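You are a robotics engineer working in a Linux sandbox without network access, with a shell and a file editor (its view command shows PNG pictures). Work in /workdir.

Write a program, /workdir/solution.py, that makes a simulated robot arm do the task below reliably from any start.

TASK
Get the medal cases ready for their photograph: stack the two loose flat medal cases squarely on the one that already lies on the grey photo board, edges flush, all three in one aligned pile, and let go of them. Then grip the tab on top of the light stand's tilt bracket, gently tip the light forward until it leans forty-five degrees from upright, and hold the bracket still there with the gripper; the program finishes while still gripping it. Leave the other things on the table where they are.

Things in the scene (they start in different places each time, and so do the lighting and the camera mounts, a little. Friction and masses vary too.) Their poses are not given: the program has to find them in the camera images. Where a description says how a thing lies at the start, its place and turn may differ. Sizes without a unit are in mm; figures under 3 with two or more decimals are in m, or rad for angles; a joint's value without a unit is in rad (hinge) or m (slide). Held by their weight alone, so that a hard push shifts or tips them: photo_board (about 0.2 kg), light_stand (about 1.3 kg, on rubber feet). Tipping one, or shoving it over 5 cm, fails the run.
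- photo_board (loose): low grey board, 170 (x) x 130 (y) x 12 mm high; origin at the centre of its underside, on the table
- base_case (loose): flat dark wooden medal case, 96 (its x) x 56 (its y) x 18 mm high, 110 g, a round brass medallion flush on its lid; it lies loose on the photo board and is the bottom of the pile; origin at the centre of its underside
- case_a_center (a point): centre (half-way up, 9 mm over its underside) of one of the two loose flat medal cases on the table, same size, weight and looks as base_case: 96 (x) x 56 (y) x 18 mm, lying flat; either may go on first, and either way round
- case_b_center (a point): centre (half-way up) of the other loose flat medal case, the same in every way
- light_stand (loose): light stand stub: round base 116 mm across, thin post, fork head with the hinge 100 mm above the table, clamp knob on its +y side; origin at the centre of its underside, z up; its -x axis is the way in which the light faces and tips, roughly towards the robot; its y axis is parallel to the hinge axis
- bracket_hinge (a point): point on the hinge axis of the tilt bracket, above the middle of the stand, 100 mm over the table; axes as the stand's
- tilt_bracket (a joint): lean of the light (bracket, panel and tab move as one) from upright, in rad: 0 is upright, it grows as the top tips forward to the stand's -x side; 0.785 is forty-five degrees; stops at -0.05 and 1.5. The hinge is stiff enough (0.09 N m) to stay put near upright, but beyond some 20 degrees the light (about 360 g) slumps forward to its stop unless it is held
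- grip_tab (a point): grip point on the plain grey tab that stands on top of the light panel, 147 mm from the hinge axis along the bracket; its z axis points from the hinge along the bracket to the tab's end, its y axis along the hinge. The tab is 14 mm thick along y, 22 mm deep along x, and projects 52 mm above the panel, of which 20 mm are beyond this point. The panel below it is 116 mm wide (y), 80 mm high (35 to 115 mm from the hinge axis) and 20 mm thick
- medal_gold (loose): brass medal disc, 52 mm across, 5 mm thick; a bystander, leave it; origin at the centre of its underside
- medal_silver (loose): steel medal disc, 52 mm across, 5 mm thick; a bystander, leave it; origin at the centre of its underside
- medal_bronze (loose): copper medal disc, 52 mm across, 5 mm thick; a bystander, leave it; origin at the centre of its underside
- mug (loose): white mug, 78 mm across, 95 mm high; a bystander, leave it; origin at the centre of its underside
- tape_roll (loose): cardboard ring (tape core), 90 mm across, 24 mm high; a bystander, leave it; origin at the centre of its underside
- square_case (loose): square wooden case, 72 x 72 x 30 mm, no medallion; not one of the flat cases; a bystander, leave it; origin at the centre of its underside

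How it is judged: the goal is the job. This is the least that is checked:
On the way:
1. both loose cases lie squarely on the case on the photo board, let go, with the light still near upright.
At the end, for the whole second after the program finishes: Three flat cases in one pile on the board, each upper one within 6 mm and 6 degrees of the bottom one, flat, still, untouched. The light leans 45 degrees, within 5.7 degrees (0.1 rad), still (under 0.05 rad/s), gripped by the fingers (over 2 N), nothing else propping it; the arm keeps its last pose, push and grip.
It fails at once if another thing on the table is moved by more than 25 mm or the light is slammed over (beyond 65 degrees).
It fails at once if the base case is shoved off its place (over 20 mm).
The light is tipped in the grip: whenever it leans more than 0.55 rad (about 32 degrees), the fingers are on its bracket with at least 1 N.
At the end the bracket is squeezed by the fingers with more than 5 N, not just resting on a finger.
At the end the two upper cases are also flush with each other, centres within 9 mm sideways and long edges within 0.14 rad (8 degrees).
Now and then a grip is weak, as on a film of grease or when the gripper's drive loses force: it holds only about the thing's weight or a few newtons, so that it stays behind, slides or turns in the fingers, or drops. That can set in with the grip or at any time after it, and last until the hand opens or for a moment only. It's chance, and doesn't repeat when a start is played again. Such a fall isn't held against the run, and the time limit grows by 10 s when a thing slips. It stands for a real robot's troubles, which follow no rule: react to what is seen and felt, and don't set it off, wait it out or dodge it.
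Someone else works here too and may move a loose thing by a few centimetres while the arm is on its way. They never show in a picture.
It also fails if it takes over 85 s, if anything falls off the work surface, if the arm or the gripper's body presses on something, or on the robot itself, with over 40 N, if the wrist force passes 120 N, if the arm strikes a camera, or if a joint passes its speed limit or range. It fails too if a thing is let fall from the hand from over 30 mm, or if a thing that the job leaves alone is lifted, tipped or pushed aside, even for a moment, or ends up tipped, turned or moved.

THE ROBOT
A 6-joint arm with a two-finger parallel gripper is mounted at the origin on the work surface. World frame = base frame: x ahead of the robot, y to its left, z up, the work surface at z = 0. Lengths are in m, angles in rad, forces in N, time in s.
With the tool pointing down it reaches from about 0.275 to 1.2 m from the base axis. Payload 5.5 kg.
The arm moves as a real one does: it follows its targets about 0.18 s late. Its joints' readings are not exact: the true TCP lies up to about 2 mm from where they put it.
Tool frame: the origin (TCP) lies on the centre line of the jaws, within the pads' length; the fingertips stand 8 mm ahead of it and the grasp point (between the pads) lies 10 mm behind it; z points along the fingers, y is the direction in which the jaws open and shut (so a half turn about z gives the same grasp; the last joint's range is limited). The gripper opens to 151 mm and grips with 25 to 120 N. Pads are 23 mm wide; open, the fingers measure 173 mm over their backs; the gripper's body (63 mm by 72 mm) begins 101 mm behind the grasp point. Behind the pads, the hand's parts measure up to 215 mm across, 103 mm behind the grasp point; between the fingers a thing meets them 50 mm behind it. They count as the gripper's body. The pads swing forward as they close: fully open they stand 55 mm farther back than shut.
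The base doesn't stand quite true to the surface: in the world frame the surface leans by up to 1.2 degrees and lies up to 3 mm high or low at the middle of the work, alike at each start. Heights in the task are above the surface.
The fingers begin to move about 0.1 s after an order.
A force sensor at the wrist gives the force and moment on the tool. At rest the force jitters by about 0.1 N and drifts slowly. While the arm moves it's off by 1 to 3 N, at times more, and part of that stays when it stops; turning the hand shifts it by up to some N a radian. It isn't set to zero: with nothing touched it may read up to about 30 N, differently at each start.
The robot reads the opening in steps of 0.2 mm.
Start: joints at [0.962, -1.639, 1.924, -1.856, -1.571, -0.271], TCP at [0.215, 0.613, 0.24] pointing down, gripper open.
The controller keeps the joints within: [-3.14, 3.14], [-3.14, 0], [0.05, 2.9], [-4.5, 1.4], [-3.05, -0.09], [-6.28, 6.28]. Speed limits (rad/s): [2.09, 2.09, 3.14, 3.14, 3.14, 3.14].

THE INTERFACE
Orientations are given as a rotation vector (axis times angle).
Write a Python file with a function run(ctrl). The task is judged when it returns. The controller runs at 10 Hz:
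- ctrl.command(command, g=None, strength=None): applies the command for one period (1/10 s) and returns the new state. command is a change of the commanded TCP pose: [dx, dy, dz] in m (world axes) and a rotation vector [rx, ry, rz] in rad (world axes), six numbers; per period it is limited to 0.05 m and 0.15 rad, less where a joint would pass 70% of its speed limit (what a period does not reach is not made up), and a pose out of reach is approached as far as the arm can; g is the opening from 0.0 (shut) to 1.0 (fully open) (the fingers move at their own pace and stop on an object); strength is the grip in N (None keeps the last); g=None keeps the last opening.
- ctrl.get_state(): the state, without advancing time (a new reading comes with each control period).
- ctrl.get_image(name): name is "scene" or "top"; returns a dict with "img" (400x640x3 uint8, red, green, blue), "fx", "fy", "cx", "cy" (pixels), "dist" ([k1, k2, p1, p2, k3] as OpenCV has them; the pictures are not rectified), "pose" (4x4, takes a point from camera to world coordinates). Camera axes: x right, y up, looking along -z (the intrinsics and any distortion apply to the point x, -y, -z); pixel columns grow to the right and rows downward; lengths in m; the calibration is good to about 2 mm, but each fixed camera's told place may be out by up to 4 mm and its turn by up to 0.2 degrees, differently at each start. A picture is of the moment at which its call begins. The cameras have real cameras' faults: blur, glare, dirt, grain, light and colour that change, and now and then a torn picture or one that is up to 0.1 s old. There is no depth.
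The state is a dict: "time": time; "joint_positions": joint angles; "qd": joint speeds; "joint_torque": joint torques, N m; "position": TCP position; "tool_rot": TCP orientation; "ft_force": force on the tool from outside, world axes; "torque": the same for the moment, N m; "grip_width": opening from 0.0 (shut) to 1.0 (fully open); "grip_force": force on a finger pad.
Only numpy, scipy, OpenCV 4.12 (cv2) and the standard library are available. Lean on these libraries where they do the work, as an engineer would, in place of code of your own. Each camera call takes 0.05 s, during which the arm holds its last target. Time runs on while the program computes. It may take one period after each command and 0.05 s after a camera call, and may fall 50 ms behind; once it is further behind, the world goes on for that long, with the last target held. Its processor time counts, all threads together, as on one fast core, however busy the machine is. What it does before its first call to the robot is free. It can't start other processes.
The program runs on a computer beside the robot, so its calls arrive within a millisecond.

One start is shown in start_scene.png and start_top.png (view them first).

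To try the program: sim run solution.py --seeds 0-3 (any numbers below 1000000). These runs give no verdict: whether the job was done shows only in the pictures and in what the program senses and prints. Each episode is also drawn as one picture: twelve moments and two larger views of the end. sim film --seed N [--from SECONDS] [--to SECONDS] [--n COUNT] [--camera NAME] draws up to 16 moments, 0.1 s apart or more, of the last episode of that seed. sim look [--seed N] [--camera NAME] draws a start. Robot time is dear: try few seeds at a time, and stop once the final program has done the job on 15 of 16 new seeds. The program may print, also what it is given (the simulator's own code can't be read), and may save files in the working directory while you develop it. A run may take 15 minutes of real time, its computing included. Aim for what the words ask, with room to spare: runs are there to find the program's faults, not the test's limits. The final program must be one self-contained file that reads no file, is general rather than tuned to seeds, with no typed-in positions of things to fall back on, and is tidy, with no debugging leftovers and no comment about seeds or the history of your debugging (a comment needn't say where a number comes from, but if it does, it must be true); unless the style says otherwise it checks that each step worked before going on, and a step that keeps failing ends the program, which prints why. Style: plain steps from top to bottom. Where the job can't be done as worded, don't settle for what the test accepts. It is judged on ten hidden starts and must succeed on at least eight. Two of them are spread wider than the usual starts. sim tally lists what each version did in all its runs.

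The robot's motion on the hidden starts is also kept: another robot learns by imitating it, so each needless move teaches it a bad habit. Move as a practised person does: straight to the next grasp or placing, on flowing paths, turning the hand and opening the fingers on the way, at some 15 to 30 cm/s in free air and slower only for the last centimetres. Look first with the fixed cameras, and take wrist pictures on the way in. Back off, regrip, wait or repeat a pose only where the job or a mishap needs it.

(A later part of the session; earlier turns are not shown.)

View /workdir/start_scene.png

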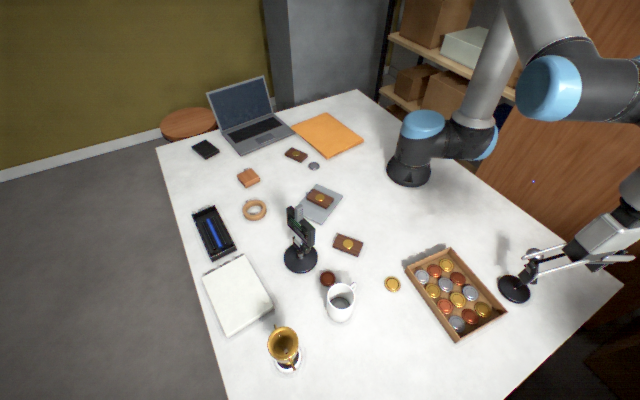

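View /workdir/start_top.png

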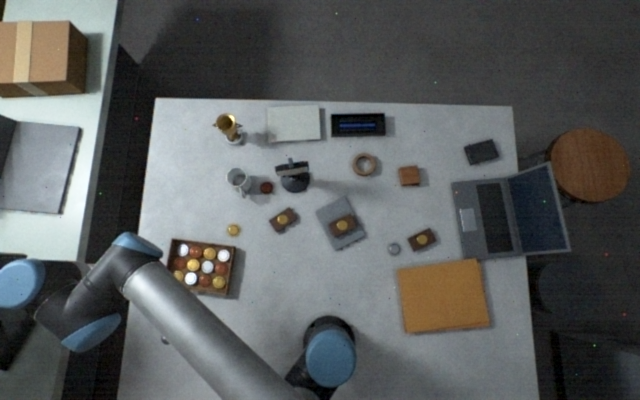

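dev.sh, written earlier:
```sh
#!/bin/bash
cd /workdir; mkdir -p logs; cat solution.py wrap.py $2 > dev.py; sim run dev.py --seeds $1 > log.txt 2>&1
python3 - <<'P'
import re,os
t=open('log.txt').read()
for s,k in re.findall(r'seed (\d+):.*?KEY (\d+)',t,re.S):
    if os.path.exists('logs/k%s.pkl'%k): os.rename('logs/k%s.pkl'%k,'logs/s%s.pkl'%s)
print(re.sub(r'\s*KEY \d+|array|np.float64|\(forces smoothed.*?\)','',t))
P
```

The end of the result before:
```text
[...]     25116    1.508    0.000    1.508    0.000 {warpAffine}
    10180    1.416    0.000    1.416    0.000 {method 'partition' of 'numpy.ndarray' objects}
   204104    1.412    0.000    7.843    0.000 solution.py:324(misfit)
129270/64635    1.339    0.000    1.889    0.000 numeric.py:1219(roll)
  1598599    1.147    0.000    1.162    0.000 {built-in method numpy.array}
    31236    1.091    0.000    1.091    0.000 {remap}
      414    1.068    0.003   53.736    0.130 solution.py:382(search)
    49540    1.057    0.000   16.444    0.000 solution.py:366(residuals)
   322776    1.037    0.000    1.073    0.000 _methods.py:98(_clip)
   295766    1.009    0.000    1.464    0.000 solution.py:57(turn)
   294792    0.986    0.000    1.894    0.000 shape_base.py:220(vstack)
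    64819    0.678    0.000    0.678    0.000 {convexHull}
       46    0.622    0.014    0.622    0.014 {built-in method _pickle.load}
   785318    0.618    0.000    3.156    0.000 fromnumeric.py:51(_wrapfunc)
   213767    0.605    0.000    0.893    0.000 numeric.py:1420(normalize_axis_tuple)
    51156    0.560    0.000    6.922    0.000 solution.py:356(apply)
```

```bash
cd /workdir; cat > hook_m.py <<'E'
_cg = case_grip; M = dict(done=False)
def case_grip(pose, w, a):
    p, r = _cg(pose, w, a)
    if 't' in ST:
        t = ST['t']
        if len(t.pile) > WHICH: M['done'] = True
        if ST['r'].held is not None and len(t.pile) == WHICH and not M['done']: p = p + OFF
    return p, r
E
for c in "10 1 [.007,-.006,0]" "11 2 [-.008,-.012,0]"; do set -- $c; (echo "WHICH,OFF=$2,$3"; cat hook_m.py) > hook.py; ./dev.sh $1 hook.py; done; ./dev.sh 103; python3 t5.py 10 11 103
```

View /workdir/pics/a.png

```text
seed 10: ran (25.84 s, 1.14 s of it while the program computed)
  peaks : {'wrist_N': 13.02, 'joint_speed': 0.49}
  printed:
    stand [ 0.6641  0.0449 -0.386   0.1621] mug [0.4442 0.4635] cases [([ 0.4305, -0.0552,  2.9349]), ([0.5253, 0.3359, 1.6872]), ([ 0.5112, -0.2503,  1.1754])]
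    0.0 4.34 arrived pile err [0. 0. 0.] 18 open 76 seen 0.06
    4.64 7.44 arrived pile err [0. 0. 0.] 23 open 55 seen 0.05
       touch True 0.4 F 10.5
       8.89 scene RUMOUR [ 0.4304 -0.0552  2.9339  0.048 ] [ 0.0048 -0.0059 -0.012   0.    ] 0.85 0.98
       9.04 scene MOVED [ 0.4304 -0.0552  2.9339  0.048 ] [ 0.0047 -0.0059 -0.0134  0.    ] 1.0 0.98
    8.14 9.49 gave up pile err [ 4.7 -5.9 -0.8] 2 open 76 seen 0.15
    the top case is not flush
    9.49 11.14 arrived pile err [0. 0. 0.] 23 open 76 seen 0.03
    11.44 12.39 arrived pile err [0. 0. 0.] 24 open 55 seen 0.02
       touch True 0.6 F 13.2
    13.09 15.64 arrived pile err [-0.1 -0.7  0.5] 4 open 76 seen 0.05
    15.94 18.14 arrived pile err [-0.  -0.7  0.6] 8 open 55 seen 0.07
       touch True 0.8 F 8.4
    18.74 21.44 arrived pile err [ 0.2 -0.1  0.4] 4 open 54 seen inf
    done: the cases are stacked and the light is held at 45 degrees
    end 24.54 [ 0.6636  0.0441 -0.3776  0.7917] 0.72 0.95 grip 26.2 13.2
seed 10 drawn, picture: /workdir/pics/film_56_10.png
1 run

seed 11: ran (32.1 s, 1.7 s of it while the program computed)
  peaks : {'wrist_N': 23.54, 'joint_speed': 0.42}
  printed:
    stand [0.6268 0.0415 0.4701 0.0357] mug [0.4953 0.3217] cases [([ 0.4245, -0.1737,  2.6602]), ([ 0.492 , -0.3543,  2.327 ]), ([0.3651, 0.2934, 0.8449])]
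    0.0 4.55 arrived pile err [0. 0. 0.] 17 open 76 seen 0.08
    4.85 8.0 arrived pile err [0. 0. 0.] 24 open 55 seen 0.05
       touch True 0.3 F 9.2
    8.7 10.55 arrived pile err [ 1.8 -0.5  0.3] 2 open 76 seen 0.14
    10.85 12.8 touched pile err [ 1.6 -0.6  0.7] 5 open 55 seen 0.08
       13.4 scene RUMOUR [ 0.4244 -0.1736  2.6596  0.066 ] [-0.0047 -0.0097 -0.0194  0.    ] 0.41 1.0
       13.55 scene MOVED [ 0.4244 -0.1736  2.6596  0.066 ] [-0.0049 -0.01   -0.0241  0.    ] 0.57 1.0
    13.0 14.0 gave up pile err [ -4.9 -10.   -1.4] 2 open 54 seen inf
    the top case is not flush
    14.0 15.4 arrived pile err [ 1.6 -0.6  0.7] 5 open 76 seen 0.04
    15.7 16.5 arrived pile err [ 1.6 -0.6  0.7] 5 open 55 seen 0.08
       touch True 0.5 F 10.5
       17.6 scene RUMOUR [ 0.4244 -0.1736  2.6596  0.066 ] [-0.0056 -0.0092 -0.0183  0.    ] 0.43 1.0
       17.75 scene MOVED [ 0.4244 -0.1736  2.6596  0.066 ] [-0.0058 -0.0094 -0.0249  0.    ] 0.55 0.96
    17.2 18.2 gave up pile err [-5.8 -9.4 -1.4] 2 open 54 seen inf
    the top case is not flush
    18.2 19.6 arrived pile err [ 1.6 -0.6  0.7] 5 open 76 seen 0.04
    19.9 20.7 arrived pile err [ 1.6 -0.6  0.7] 5 open 55 seen 0.08
       touch True 0.1 F 3.4
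       21.8 scene RUMOUR [ 0.4244 -0.1736  2.6596  0.066 ] [-0.0059 -0.0089 -0.0186  0.    ] 0.43 0.95
       21.95 scene MOVED [ 0.4244 -0.1736  2.6596  0.066 ] [-0.0063 -0.009  -0.0239  0.    ] 0.57 0.97
    21.4 22.4 gave up pile err [-6.3 -9.  -1.4] 2 open 54 seen inf
    the top case is not flush
    22.4 23.8 arrived pile err [ 1.6 -0.6  0.7] 5 open 76 seen 0.04
    24.1 24.9 arrived pile err [ 1.6 -0.6  0.7] 5 open 55 seen 0.08
       touch True 0.4 F 10.3
       26.0 scene RUMOUR [ 0.4244 -0.1736  2.6596  0.066 ] [-0.0052 -0.0094 -0.021   0.    ] 0.41 1.0
       26.15 scene MOVED [ 0.4244 -0.1736  2.6596  0.066 ] [-0.0052 -0.0094 -0.0256  0.    ] 0.53 1.0
    25.6 26.6 gave up pile err [-5.2 -9.4 -1.5] 2 open 54 seen inf
    the top case is not flush
    26.6 28.0 arrived pile err [ 1.6 -0.6  0.7] 5 open 76 seen 0.04
    28.3 29.1 arrived pile err [ 1.6 -0.6  0.7] 5 open 55 seen 0.08
       touch True 0.4 F 10.7
       30.2 scene RUMOUR [ 0.4244 -0.1736  2.6596  0.066 ] [-0.0056 -0.0091 -0.0168  0.    ] 0.43 0.95
       30.35 scene MOVED [ 0.4244 -0.1736  2.6596  0.066 ] [-0.0057 -0.0093 -0.0223  0.    ] 0.55 1.0
    29.8 30.8 gave up pile err [-5.7 -9.3 -1.3] 2 open 54 seen inf
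    stopped: could not finish the pile and get a good hold of the light
    end 30.8 [ 0.4185 -0.1831  2.6319  0.066   0.      0.    ] 0.55 1.0 grip 0.0 53.9
seed 11 drawn, picture: /workdir/pics/film_57_11.png
1 run

seed 103: ran (20.75 s, 1.05 s of it while the program computed)
  peaks : {'wrist_N': 9.57, 'joint_speed': 0.43}; upsets: ['case_a was moved 18 mm at 2.5 s']
  printed:
    stand [ 0.6408  0.0806 -0.5688  0.0081] mug [0.492  0.5179] cases [([ 0.5017, -0.0574,  0.7249]), ([0.3482, 0.2715, 1.6473]), ([ 0.4533, -0.3753,  2.5285])]
       2.8 scene RUMOUR [0.3482 0.2715 1.6472 0.018 ] [ 0.0001 -0.0185  0.0044  0.    ] 1.0 0.97
       2.95 scene MOVED [0.3482 0.2715 1.6472 0.018 ] [ 0.0001 -0.0185  0.0046  0.    ] 1.0 0.98
    0.0 4.2 arrived pile err [0. 0. 0.] 18 open 76 seen 0.03
    4.5 7.05 arrived pile err [0. 0. 0.] 23 open 55 seen 0.07
       touch True 0.3 F 9.5
    7.75 10.1 arrived pile err [ 0.5  1.  -0.6] 2 open 76 seen 0.09
    10.4 12.75 arrived pile err [ 0.6  1.2 -0.9] 6 open 55 seen 0.05
       touch True 1.0 F 10.6
    13.35 16.05 arrived pile err [ 0.5 -0.5  0.4] 3 open 54 seen inf
    done: the cases are stacked and the light is held at 45 degrees
    end 19.45 [ 0.6402  0.0799 -0.5575  0.7814] 0.75 0.97 grip 24.7 13.2
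seed 103 drawn, picture: /workdir/pics/film_58_103.png
1 run

10 top [-0.3 -1.3 -0.5] 0.21 1.0 | 10 scene [ 0.6 -0.   0.2] 1.0 0.96 | 
11 scene [ 0.1 -1.7 -3. ] 1.0 0.54 | 
103 top [-0.   0.7  1.1] 0.8 0.89 | 103 scene [-0.4  0.3 -0.1] 0.92 0.83 |
```

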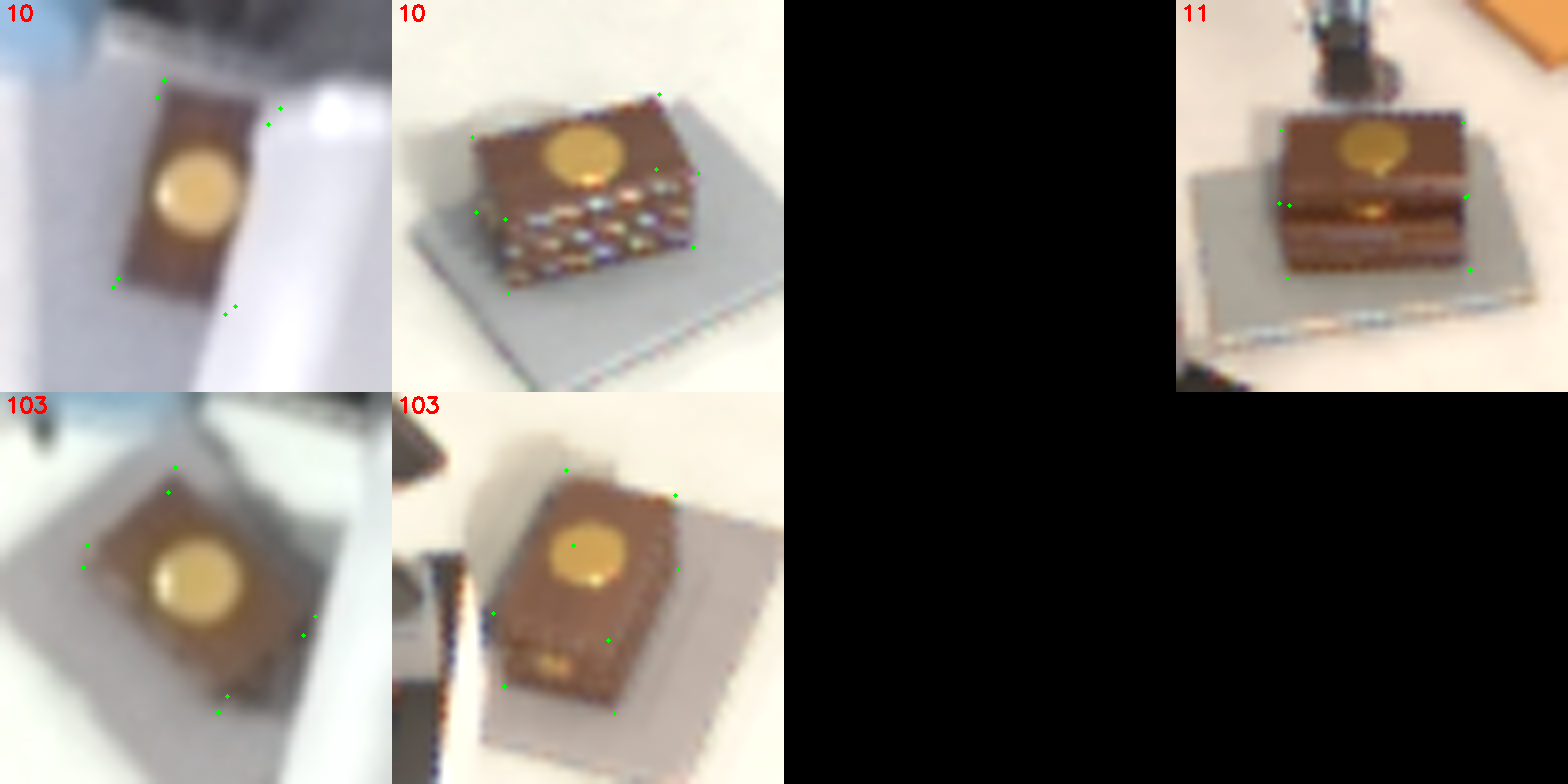

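```bash
cd /workdir; python3 tr.py 11 12.5 13.1;python3 tr.py 11 15.3 17.3; python3 - <<'E'
from solution import *
import pickle
np.set_printoptions(precision=1,suppress=True)
L=pickle.load(open('logs/s11.pkl','rb'));b=L['tab']['pile'][0];print(b*1e3,L['tab']['corr'])
for t,j,nv,th in L['fits']:
    q,sh,su=th[0]
    if nv==1 and len(q)==6 and np.hypot(*(q-b)[:2])<.05 and sh>.3 and t<20: print(round(t,2),L['img'][j][0],((q-b)[:4]*[1e3,1e3,57.3,1e3]).round(1),round(sh,2),round(su,2))
E
```

```text
12.50 [ 0.   0.  -2.8] 0.00 None [ 417.4 -186.3   68.3] [-0.9  0.4 -1.8] w 54.6 F 33.2
12.60 [ 0.   0.  -1.9] 0.00 None [ 417.3 -186.    64.3] [-0.5  0.3 -1.6] w 54.6 F 33.2
12.70 [ 0.   0.  -0.6] 0.00 None [ 417.2 -186.    61.6] [-8.3  5.6 22.9] w 54.6 F 35.6
12.80 [0.  0.  2.8] 0.00 None [ 418.3 -186.9   61.6] [-3.6  3.6 22.8] w 54.6 F 35.4
12.90 [0. 0. 0.] 0.00 76 [ 418.1 -186.7   61.8] [ 0.2 -0.   4.4] w 54.6 F 33.7
13.00 [0. 0. 0.] 0.00 76 [ 417.4 -186.1   61.6] [-0.8  0.7 -0.5] w 69.0 F 0.0
13.10 [0.  0.  4.2] 0.00 None [ 417.2 -185.9   62. ] [-0.4  0.7 -0.7] w 76.0 F 0.0
15.30 [ 0.  -0.  -1.8] 0.00 76 [ 420.3 -184.1   62.7] [-0.6  0.6 -0.5] w 76.0 F 0.0
15.40 [ 0.  -0.  -0.5] 0.00 76 [ 420.3 -184.2   60.1] [-0.6  0.6 -0.7] w 76.0 F 0.0
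15.50 [0. 0. 0.] 0.00 0.0 [ 420.3 -184.1   58.6] [-0.8  0.7 -0.6] w 76.0 F 0.0
15.60 [0. 0. 0.] 0.00 0.0 [ 420.3 -184.2   58. ] [-3.2 -2.5 -0.3] w 61.6 F 0.1
15.70 [0. 0. 0.] 0.00 0.0 [ 420.6 -184.4   58.1] [-1.5  1.9  6.3] w 55.1 F 27.2
15.80 [0.  0.  4.2] 0.00 None [ 420.4 -184.3   58.2] [-0.4  0.8 -1.9] w 55.1 F 26.5
15.90 [-0.3 -0.2 11.1] 0.00 None [ 420.1 -184.    60.4] [-0.8  0.4 -2.8] w 55.1 F 26.5
16.00 [-2.7 -1.6  4. ] 0.02 None [ 419.9 -184.3   66.8] [ 0.5  0.9 -1.8] w 55.1 F 26.5
16.10 [ 0.   0.  -7.1] 0.00 None [ 418.8 -185.3   72.1] [-0.3  1.2 -0.7] w 55.1 F 26.5
16.20 [ 0.   0.  -4.7] 0.00 None [ 418.  -185.9   71.6] [-0.6  0.6 -0.9] w 55.1 F 26.5
16.30 [ 0.   0.  -3.1] 0.00 None [ 417.5 -185.9   68. ] [-0.5  0.3 -1.5] w 55.1 F 26.5
16.40 [ 0.  0. -2.] 0.00 None [ 417.3 -185.9   64.5] [-0.4  0.8 -2. ] w 55.1 F 26.5
16.50 [ 0.   0.  -0.9] 0.00 None [ 417.2 -185.9   61.9] [-0.7  0.4 -1.6] w 55.1 F 26.5
16.60 [ 0.   0.  -0.5] 0.00 None [ 417.2 -185.9   60.2] [-0.7  0.6 -1.6] w 55.1 F 26.5
16.70 [ 0.   0.  -0.5] 0.00 None [ 417.2 -185.9   59.1] [-0.7  0.7 -1.4] w 55.1 F 26.5
16.80 [ 0.   0.  -0.5] 0.00 None [ 417.2 -185.9   58.5] [-0.6  0.4 -1.7] w 55.1 F 26.5
16.90 [ 0.   0.  -0.5] 0.00 None [ 417.4 -186.1   58.1] [-1.7  2.1  6.4] w 55.1 F 27.2
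17.00 [0.  0.  1.3] 0.00 None [ 417.7 -186.4   58.1] [-2.2  2.4  8.9] w 55.1 F 27.5
17.10 [0. 0. 0.] 0.00 76 [ 417.5 -186.2   58.2] [-0.5  0.4 -0.1] w 55.1 F 26.6
17.20 [0. 0. 0.] 0.00 76 [ 417.3 -186.    58.2] [-0.8  0.4 -0.6] w 69.3 F 0.0
17.30 [0.  0.  4.2] 0.00 None [ 417.2 -185.9   58.6] [-0.9  0.5 -1. ] w 76.0 F 0.0
[ 424.4 -173.6 2659.6   30.     0.     0. ] {'top': array([ 0. ,  0. , -0. ,  0. , -0. ,  0. , -0.1]), 'scene': array([ 0. ,  0. ,  0. ,  0. , -0. , -0. , -0.2])}
2.4 scene [-0.2  0.1 -0.   0. ] 1.0 1.0
2.75 top [ 0.2 -0.2  0.2  0. ] 1.0 0.71
3.1 scene [-0.2  0.1 -0.   0. ] 1.0 1.0
3.45 scene [-0.2  0.1  0.   0. ] 1.0 1.0
3.8 scene [-0.2  0.1  0.   0. ] 1.0 1.0
5.25 top [ 0.2 -0.2 -0.2  0. ] 1.0 0.73
5.6 scene [-0.2  0.1  0.   0. ] 1.0 1.0
5.95 top [ 0.1 -0.1 -0.1  0. ] 1.0 0.73
6.3 scene [-0.2  0.1 -0.   0. ] 1.0 1.0
6.65 top [0.  0.1 0.1 0. ] 1.0 0.71
7.0 scene [-0.1  0.  -0.1  0. ] 0.84 1.0
7.35 scene [-0.4  0.2 -0.3  0. ] 0.49 1.0
9.45 scene [ 1.2 -0.7  0.9 18. ] 0.96 0.94
9.8 top [ 2.4 -0.2 -0.2 18. ] 1.0 0.72
11.25 scene [ 1.  -1.1  1.5 18. ] 1.0 0.96
11.6 top [ 2.2 -0.3 -0.1 18. ] 0.99 0.73
11.95 scene [ 1.2 -0.5  1.5 18. ] 1.0 0.94
13.4 scene [-4.7 -9.7 -1.1 36. ] 0.41 1.0
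13.55 scene [ -5.1 -10.3  -1.7  36. ] 0.57 1.0
14.4 scene [ -5.1 -10.5  -1.8  36. ] 1.0 1.0
14.75 scene [ -4.9 -10.3  -1.8  36. ] 0.65 1.0
17.6 scene [-5.6 -9.2 -1.  36. ] 0.43 1.0
17.75 scene [-6.1 -9.6 -1.8 36. ] 0.55 0.96
18.6 scene [-6.2 -9.8 -1.9 36. ] 0.9 0.98
18.95 scene [-5.9 -9.6 -2.1 36. ] 0.65 1.0
```

```bash
cd /workdir; ./dev.sh 200-209 | grep -v -e drawn -e touch\ True -e printed -e 'err \[0. 0. 0.\]'; cat > t11.py <<'E'
from solution import *
import pickle,sys
for s in sys.argv[1:]:
    L=pickle.load(open('logs/s%s.pkl'%s,'rb'));T=L['tab']
    t=Table(None);t.stand=Thing(stand_shape,[th[1][0] for _,i,nv,th in L['fits'] if len(th)==5][0],[0]*4);t.mug=Thing(mug_rim_shape,T['mug'],[0,0])
    lid,ax=case_frame(T['pile'][0]);n=1;held=None;cs=[];cp=[];cf=[];v=[];prev=None;q=[]
    for d,g,st in L['cmd']:
        p=st['position']+TCP_OFFSET;R=Rotation.from_rotvec(st['tool_rot']).as_matrix();w=st['grip_width']*.151;q.append(st['joint_positions'])
        if st['grip_force']>1 and w>.05: held=box(CASE if w<.07 else CASE[[1,0,2]],z=fingertip_reach(w)-GRIP_DEPTH)
        elif held is not None: held=None;n+=np.hypot(*(p-lid)[:2])<.02
        P=hand_points(w,held)@R.T+p
        if np.linalg.norm(p-tab_grip(t.stand.pose,0)[0])<.06: break
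        cs.append(t.clearance(P,MUG_RADIUS))
        if np.hypot(*(p-lid)[:2])>.004: cp.append(distance_to_box((P-lid)@ax,box(CASE*[1,1,n],z=-.018)).min())
    st=L['cmd'][-1][2]
    print(s,'stand/mug %.0f pile %.0f'%(min(cs)*1e3,min(cp)*1e3),'q6 %.1f'%abs(np.array(q)[:,5]).max(),'q3 end %.2f'%st['joint_positions'][2])
E
python3 t11.py 12 13 15 16 17 18 19 100 101 102 104 105 106 107 $(seq 200 209); python3 t5.py $(seq 200 209) | sed 's/[0-9]* top[^|]*|//'
```

View /workdir/pics/a.png

```text
seed 200: ran (20.79 s, 1.24 s of it while the program computed)
  peaks : {'wrist_N': 8.67, 'joint_speed': 0.33}
    stand [ 0.6576  0.0713 -0.0323  0.0536] mug [0.4766 0.4332] cases [([ 0.433 , -0.1045,  0.2261]), ([ 0.5479, -0.3208,  2.3251]), ([0.5495, 0.1641, 1.2566])]
    8.39 10.49 arrived pile err [ 1.1  1.  -0.9] 3 open 76 seen 0.04
    10.79 12.89 arrived pile err [ 0.9  1.1 -0.8] 6 open 55 seen 0.12
    13.49 16.19 arrived pile err [-0.2  0.5  0.4] 4 open 54 seen inf
    done: the cases are stacked and the light is held at 45 degrees
    end 19.49 [ 0.6576  0.0711 -0.0393  0.7869] 0.67 0.96 grip 25.1 13.2
seed 201: ran (21.34 s, 1.19 s of it while the program computed)
  peaks : {'wrist_N': 8.09, 'joint_speed': 0.35}
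    stand [ 0.6805 -0.0431  0.1034  0.0088] mug [0.5383 0.45  ] cases [([ 0.4359, -0.1211,  2.5541]), ([ 0.4488, -0.4222,  2.9849]), ([0.5842, 0.1451, 2.4772])]
    8.34 10.69 arrived pile err [-0.6  0.4 -0.8] 4 open 76 seen 0.02
    10.99 13.34 arrived pile err [-0.6  0.6 -0.8] 9 open 55 seen 0.04
    13.94 16.64 arrived pile err [ 0.4  1.1 -0.5] 5 open 54 seen inf
    done: the cases are stacked and the light is held at 45 degrees
    end 20.04 [ 0.6806 -0.043   0.1014  0.7777] 0.73 0.97 grip 24.7 13.2
seed 202: ran (20.48 s, 1.63 s of it while the program computed)
  peaks : {'wrist_N': 15.65, 'joint_speed': 0.3}
    stand [ 0.5984  0.1583 -0.0473  0.1351] mug [0.5939 0.3843] cases [([ 0.462 , -0.0569,  1.6199]), ([ 0.5022, -0.3024,  1.2059]), ([0.4384, 0.1816, 1.6189])]
    8.08 10.18 arrived pile err [0.5 1.5 0. ] 3 open 76 seen 0.11
    10.48 12.58 arrived pile err [ 0.7  1.4 -0. ] 7 open 55 seen 0.06
    13.28 16.08 arrived pile err [ 1.4  0.8 -0.3] 3 open 54 seen inf
    done: the cases are stacked and the light is held at 45 degrees
    end 19.18 [ 0.5986  0.1583 -0.0492  0.7851] 0.76 0.93 grip 24.9 13.2
seed 203: ran (22.63 s, 1.43 s of it while the program computed)
  peaks : {'wrist_N': 14.3, 'joint_speed': 0.46}; upsets: ['case_a was moved 23 mm at 4.1 s']
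    stand [0.5531 0.0798 0.3757 0.0372] mug [0.5918 0.3816] cases [([ 0.5174, -0.2102,  2.0772]), ([ 0.542 , -0.358 , -0.0822]), ([0.563 , 0.2046, 0.0286])]
       4.18 scene RUMOUR [0.563  0.2046 0.0297 0.018 ] [-0.0111  0.0197  0.0005  0.    ] 1.0 0.97
       4.33 scene MOVED [0.563  0.2046 0.0297 0.018 ] [-0.0113  0.0197 -0.0008  0.    ] 0.92 0.9
    10.38 12.28 arrived pile err [ 0.9 -0.  -0.2] 4 open 76 seen 0.02
    12.58 14.43 arrived pile err [ 0.9 -0.1 -0.3] 6 open 55 seen 0.07
    15.13 17.93 arrived pile err [0.5 1.1 0.1] 5 open 54 seen inf
    done: the cases are stacked and the light is held at 45 degrees
    end 21.33 [0.5534 0.0799 0.3681 0.7772] 0.74 0.98 grip 24.8 13.2
seed 204: ran (20.45 s, 1.25 s of it while the program computed)
  peaks : {'wrist_N': 8.27, 'joint_speed': 0.32}
    stand [ 0.6934 -0.0375  0.1384  0.1083] mug [0.5691 0.4071] cases [([ 0.4486, -0.158 ,  2.3341]), ([0.4442, 0.2474, 0.1054]), ([ 0.5237, -0.3654,  2.4013])]
    10.65 12.65 arrived pile err [0.1 1.3 0.1] 1 open 55 seen 0.04
    13.25 15.95 arrived pile err [0.3 0.3 0.6] 5 open 54 seen inf
    done: the cases are stacked and the light is held at 45 degrees
    end 19.15 [ 0.6935 -0.0376  0.1309  0.7795] 0.72 0.95 grip 25.1 13.2
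seed 205: ran (20.77 s, 0.77 s of it while the program computed)
  peaks : {'wrist_N': 12.05, 'joint_speed': 0.58}; upsets: ['case_a was moved 21 mm at 2.4 s']
    stand [0.5712 0.1503 0.037  0.0721] mug [0.6305 0.375 ] cases [([ 0.4886, -0.0413,  2.7284]), ([0.4324, 0.2887, 1.4737]), ([ 0.5629, -0.3904,  1.7837])]
       2.52 scene RUMOUR [0.4324 0.2887 1.4732 0.018 ] [-0.0023 -0.0212 -0.0049  0.    ] 1.0 0.94
       2.67 scene MOVED [0.4324 0.2887 1.4732 0.018 ] [-0.0023 -0.0212 -0.0047  0.    ] 1.0 0.96
    7.47 10.02 arrived pile err [-0.9  0.   1.9] 4 open 76 seen 0.05
    10.32 12.87 arrived pile err [-1.   0.1  2. ] 9 open 55 seen 0.07
    13.47 16.17 arrived pile err [ 1.2  0.1 -0. ] 4 open 54 seen inf
    done: the cases are stacked and the light is held at 45 degrees
    end 19.47 [0.5714 0.1502 0.0391 0.7744] 0.77 0.94 grip 24.8 13.2
seed 206: ran (21.72 s, 1.32 s of it while the program computed)
  peaks : {'wrist_N': 8.99, 'joint_speed': 0.54}; upsets: ['case_a was moved 22 mm at 3.6 s']
    stand [ 0.6677  0.0649 -0.1036  0.1166] mug [0.5543 0.3128] cases [([ 0.489 , -0.091 , -0.0449]), ([0.4547, 0.1478, 2.4226]), ([ 0.4839, -0.3831,  1.3132])]
       3.77 top RUMOUR [0.4548 0.1478 2.4218 0.018 ] [-0.0081  0.0202 -0.0086  0.    ] 0.37 0.9
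       4.17 scene RUMOUR [0.4548 0.1478 2.4218 0.018 ] [-0.0079  0.0203 -0.0113  0.    ] 0.67 0.92
       4.32 scene MOVED [0.4548 0.1478 2.4218 0.018 ] [-0.0078  0.0204 -0.0104  0.    ] 0.69 0.95
    8.67 11.37 arrived pile err [-1.5 -0.2 -1.1] 5 open 76 seen 0.02
    11.67 14.02 arrived pile err [-1.5 -0.1 -1.1] 10 open 55 seen 0.04
    14.62 17.22 arrived pile err [-2.4  1.2 -0.3] 4 open 54 seen inf
    done: the cases are stacked and the light is held at 45 degrees
    end 20.42 [ 0.6678  0.0647 -0.1126  0.7789] 0.67 0.96 grip 25.1 13.2
seed 207: ran (20.53 s, 0.73 s of it while the program computed)
  peaks : {'wrist_N': 11.7, 'joint_speed': 0.34}; upsets: ['case_a was moved 16 mm at 2.0 s']
    stand [0.6335 0.0676 0.0237 0.0119] mug [0.5648 0.4532] cases [([ 0.4359, -0.1832,  2.8227]), ([ 0.4702, -0.4266, -0.0178]), ([0.3951, 0.2947, 0.3666])]
       2.13 scene RUMOUR [0.3951 0.2947 0.3669 0.018 ] [ 0.0165  0.0017 -0.0076  0.    ] 1.0 0.96
       2.28 scene MOVED [0.3951 0.2947 0.3669 0.018 ] [ 0.0165  0.0017 -0.009   0.    ] 1.0 0.96
    7.83 9.93 arrived pile err [ 0.7  0.8 -0.2] 2 open 76 seen 0.04
    10.23 12.33 arrived pile err [ 0.7  0.8 -0.2] 4 open 55 seen 0.05
    12.93 15.83 arrived pile err [0.6 1.2 0.5] 4 open 54 seen inf
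    done: the cases are stacked and the light is held at 45 degrees
    end 19.23 [0.6335 0.0672 0.0208 0.7791] 0.72 0.95 grip 24.8 13.2
seed 208: ran (21.2 s, 1.25 s of it while the program computed)
  peaks : {'wrist_N': 8.88, 'joint_speed': 0.44}
    stand [ 0.6879 -0.0177 -0.5416  0.1811] mug [0.5709 0.3912] cases [([0.4388, 0.0047, 0.173 ]), ([ 0.4535, -0.3985,  0.1879]), ([0.5269, 0.2452, 2.5958])]
    7.9 10.6 arrived pile err [-1.9 -1.4 -0.5] 5 open 76 seen 0.03
    10.9 13.6 arrived pile err [-1.6 -1.2 -0.3] 11 open 55 seen 0.04
    14.2 16.9 arrived pile err [-0.8 -1.5  0.1] 4 open 54 seen inf
    done: the cases are stacked and the light is held at 45 degrees
    end 19.9 [ 0.6879 -0.0185 -0.5521  0.7844] 0.68 1.0 grip 24.8 13.2
seed 209: ran (21.11 s, 1.16 s of it while the program computed)
  peaks : {'wrist_N': 10.78, 'joint_speed': 0.46}
    stand [0.6376 0.0935 0.2051 0.1069] mug [0.5305 0.3427] cases [([ 0.4226, -0.0844,  3.0196]), ([ 0.5757, -0.2823,  0.4997]), ([0.4137, 0.2474, 2.6298])]
       9.16 top RUMOUR [ 0.4226 -0.0854  3.0057  0.048 ] [-0.0031  0.0026  0.0152  0.    ] 0.49 0.84
    7.71 10.91 arrived pile err [-0.6 -0.2 -0.6] 5 open 76 seen 0.04
    11.21 13.31 arrived pile err [-0.6 -0.1 -0.6] 9 open 55 seen 0.06
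    13.91 16.61 arrived pile err [ 0.5  0.2 -0.2] 4 open 54 seen inf
    done: the cases are stacked and the light is held at 45 degrees
    end 19.81 [0.6379 0.0933 0.2032 0.7789] 0.69 0.96 grip 24.7 13.2
10 run

12 stand/mug 32 pile 18 q6 2.1 q3 end 2.29
13 stand/mug 29 pile 12 q6 0.3 q3 end 2.33
15 stand/mug 31 pile 13 q6 4.8 q3 end 2.39
16 stand/mug 37 pile 14 q6 2.3 q3 end 2.32
17 stand/mug 18 pile 13 q6 0.5 q3 end 2.37
18 stand/mug 27 pile 11 q6 3.6 q3 end 2.30
19 stand/mug 36 pile 18 q6 3.2 q3 end 2.31
100 stand/mug 20 pile 11 q6 4.2 q3 end 2.39
101 stand/mug 27 pile 12 q6 1.6 q3 end 2.28
102 stand/mug 34 pile 13 q6 3.5 q3 end 2.30
104 stand/mug 37 pile 12 q6 3.5 q3 end 2.36
105 stand/mug 26 pile 12 q6 2.3 q3 end 2.40
106 stand/mug 26 pile 13 q6 1.2 q3 end 2.34
107 stand/mug 31 pile 13 q6 1.3 q3 end 2.40
200 stand/mug 25 pile 11 q6 1.3 q3 end 2.31
201 stand/mug 37 pile 11 q6 4.0 q3 end 2.27
202 stand/mug 30 pile 14 q6 3.1 q3 end 2.35
203 stand/mug 23 pile 14 q6 0.8 q3 end 2.41
204 stand/mug 37 pile 13 q6 0.3 q3 end 2.25
205 stand/mug 30 pile 11 q6 3.2 q3 end 2.39
206 stand/mug 26 pile 11 q6 3.6 q3 end 2.29
207 stand/mug 29 pile 12 q6 1.0 q3 end 2.34
208 stand/mug 30 pile 10 q6 4.3 q3 end 2.22
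209 stand/mug 39 pile 12 q6 3.6 q3 end 2.33
 200 scene [0.6 0.6 0.4] 0.94 0.96 | 
 201 scene [ 0.5  0.3 -1.4] 1.0 0.96 | 
 202 scene [ 0.5  0.4 -1.1] 0.89 0.99 | 
 203 scene [ 0.2  0.9 -0.4] 1.0 1.0 | 
 204 scene [ 0.4 -0.1  0.2] 1.0 0.87 | 
 205 scene [ 0.9 -0.  -0.1] 0.87 1.0 | 
 206 scene [-2.1  0.5  0.1] 0.98 0.93 | 
 207 scene [ 0.3  0.7 -0.1] 1.0 0.95 | 
 208 scene [-0.6 -0.5  0. ] 1.0 0.91 | 
 209 scene [ 0.5  0.1 -0.1] 1.0 0.96 |
```

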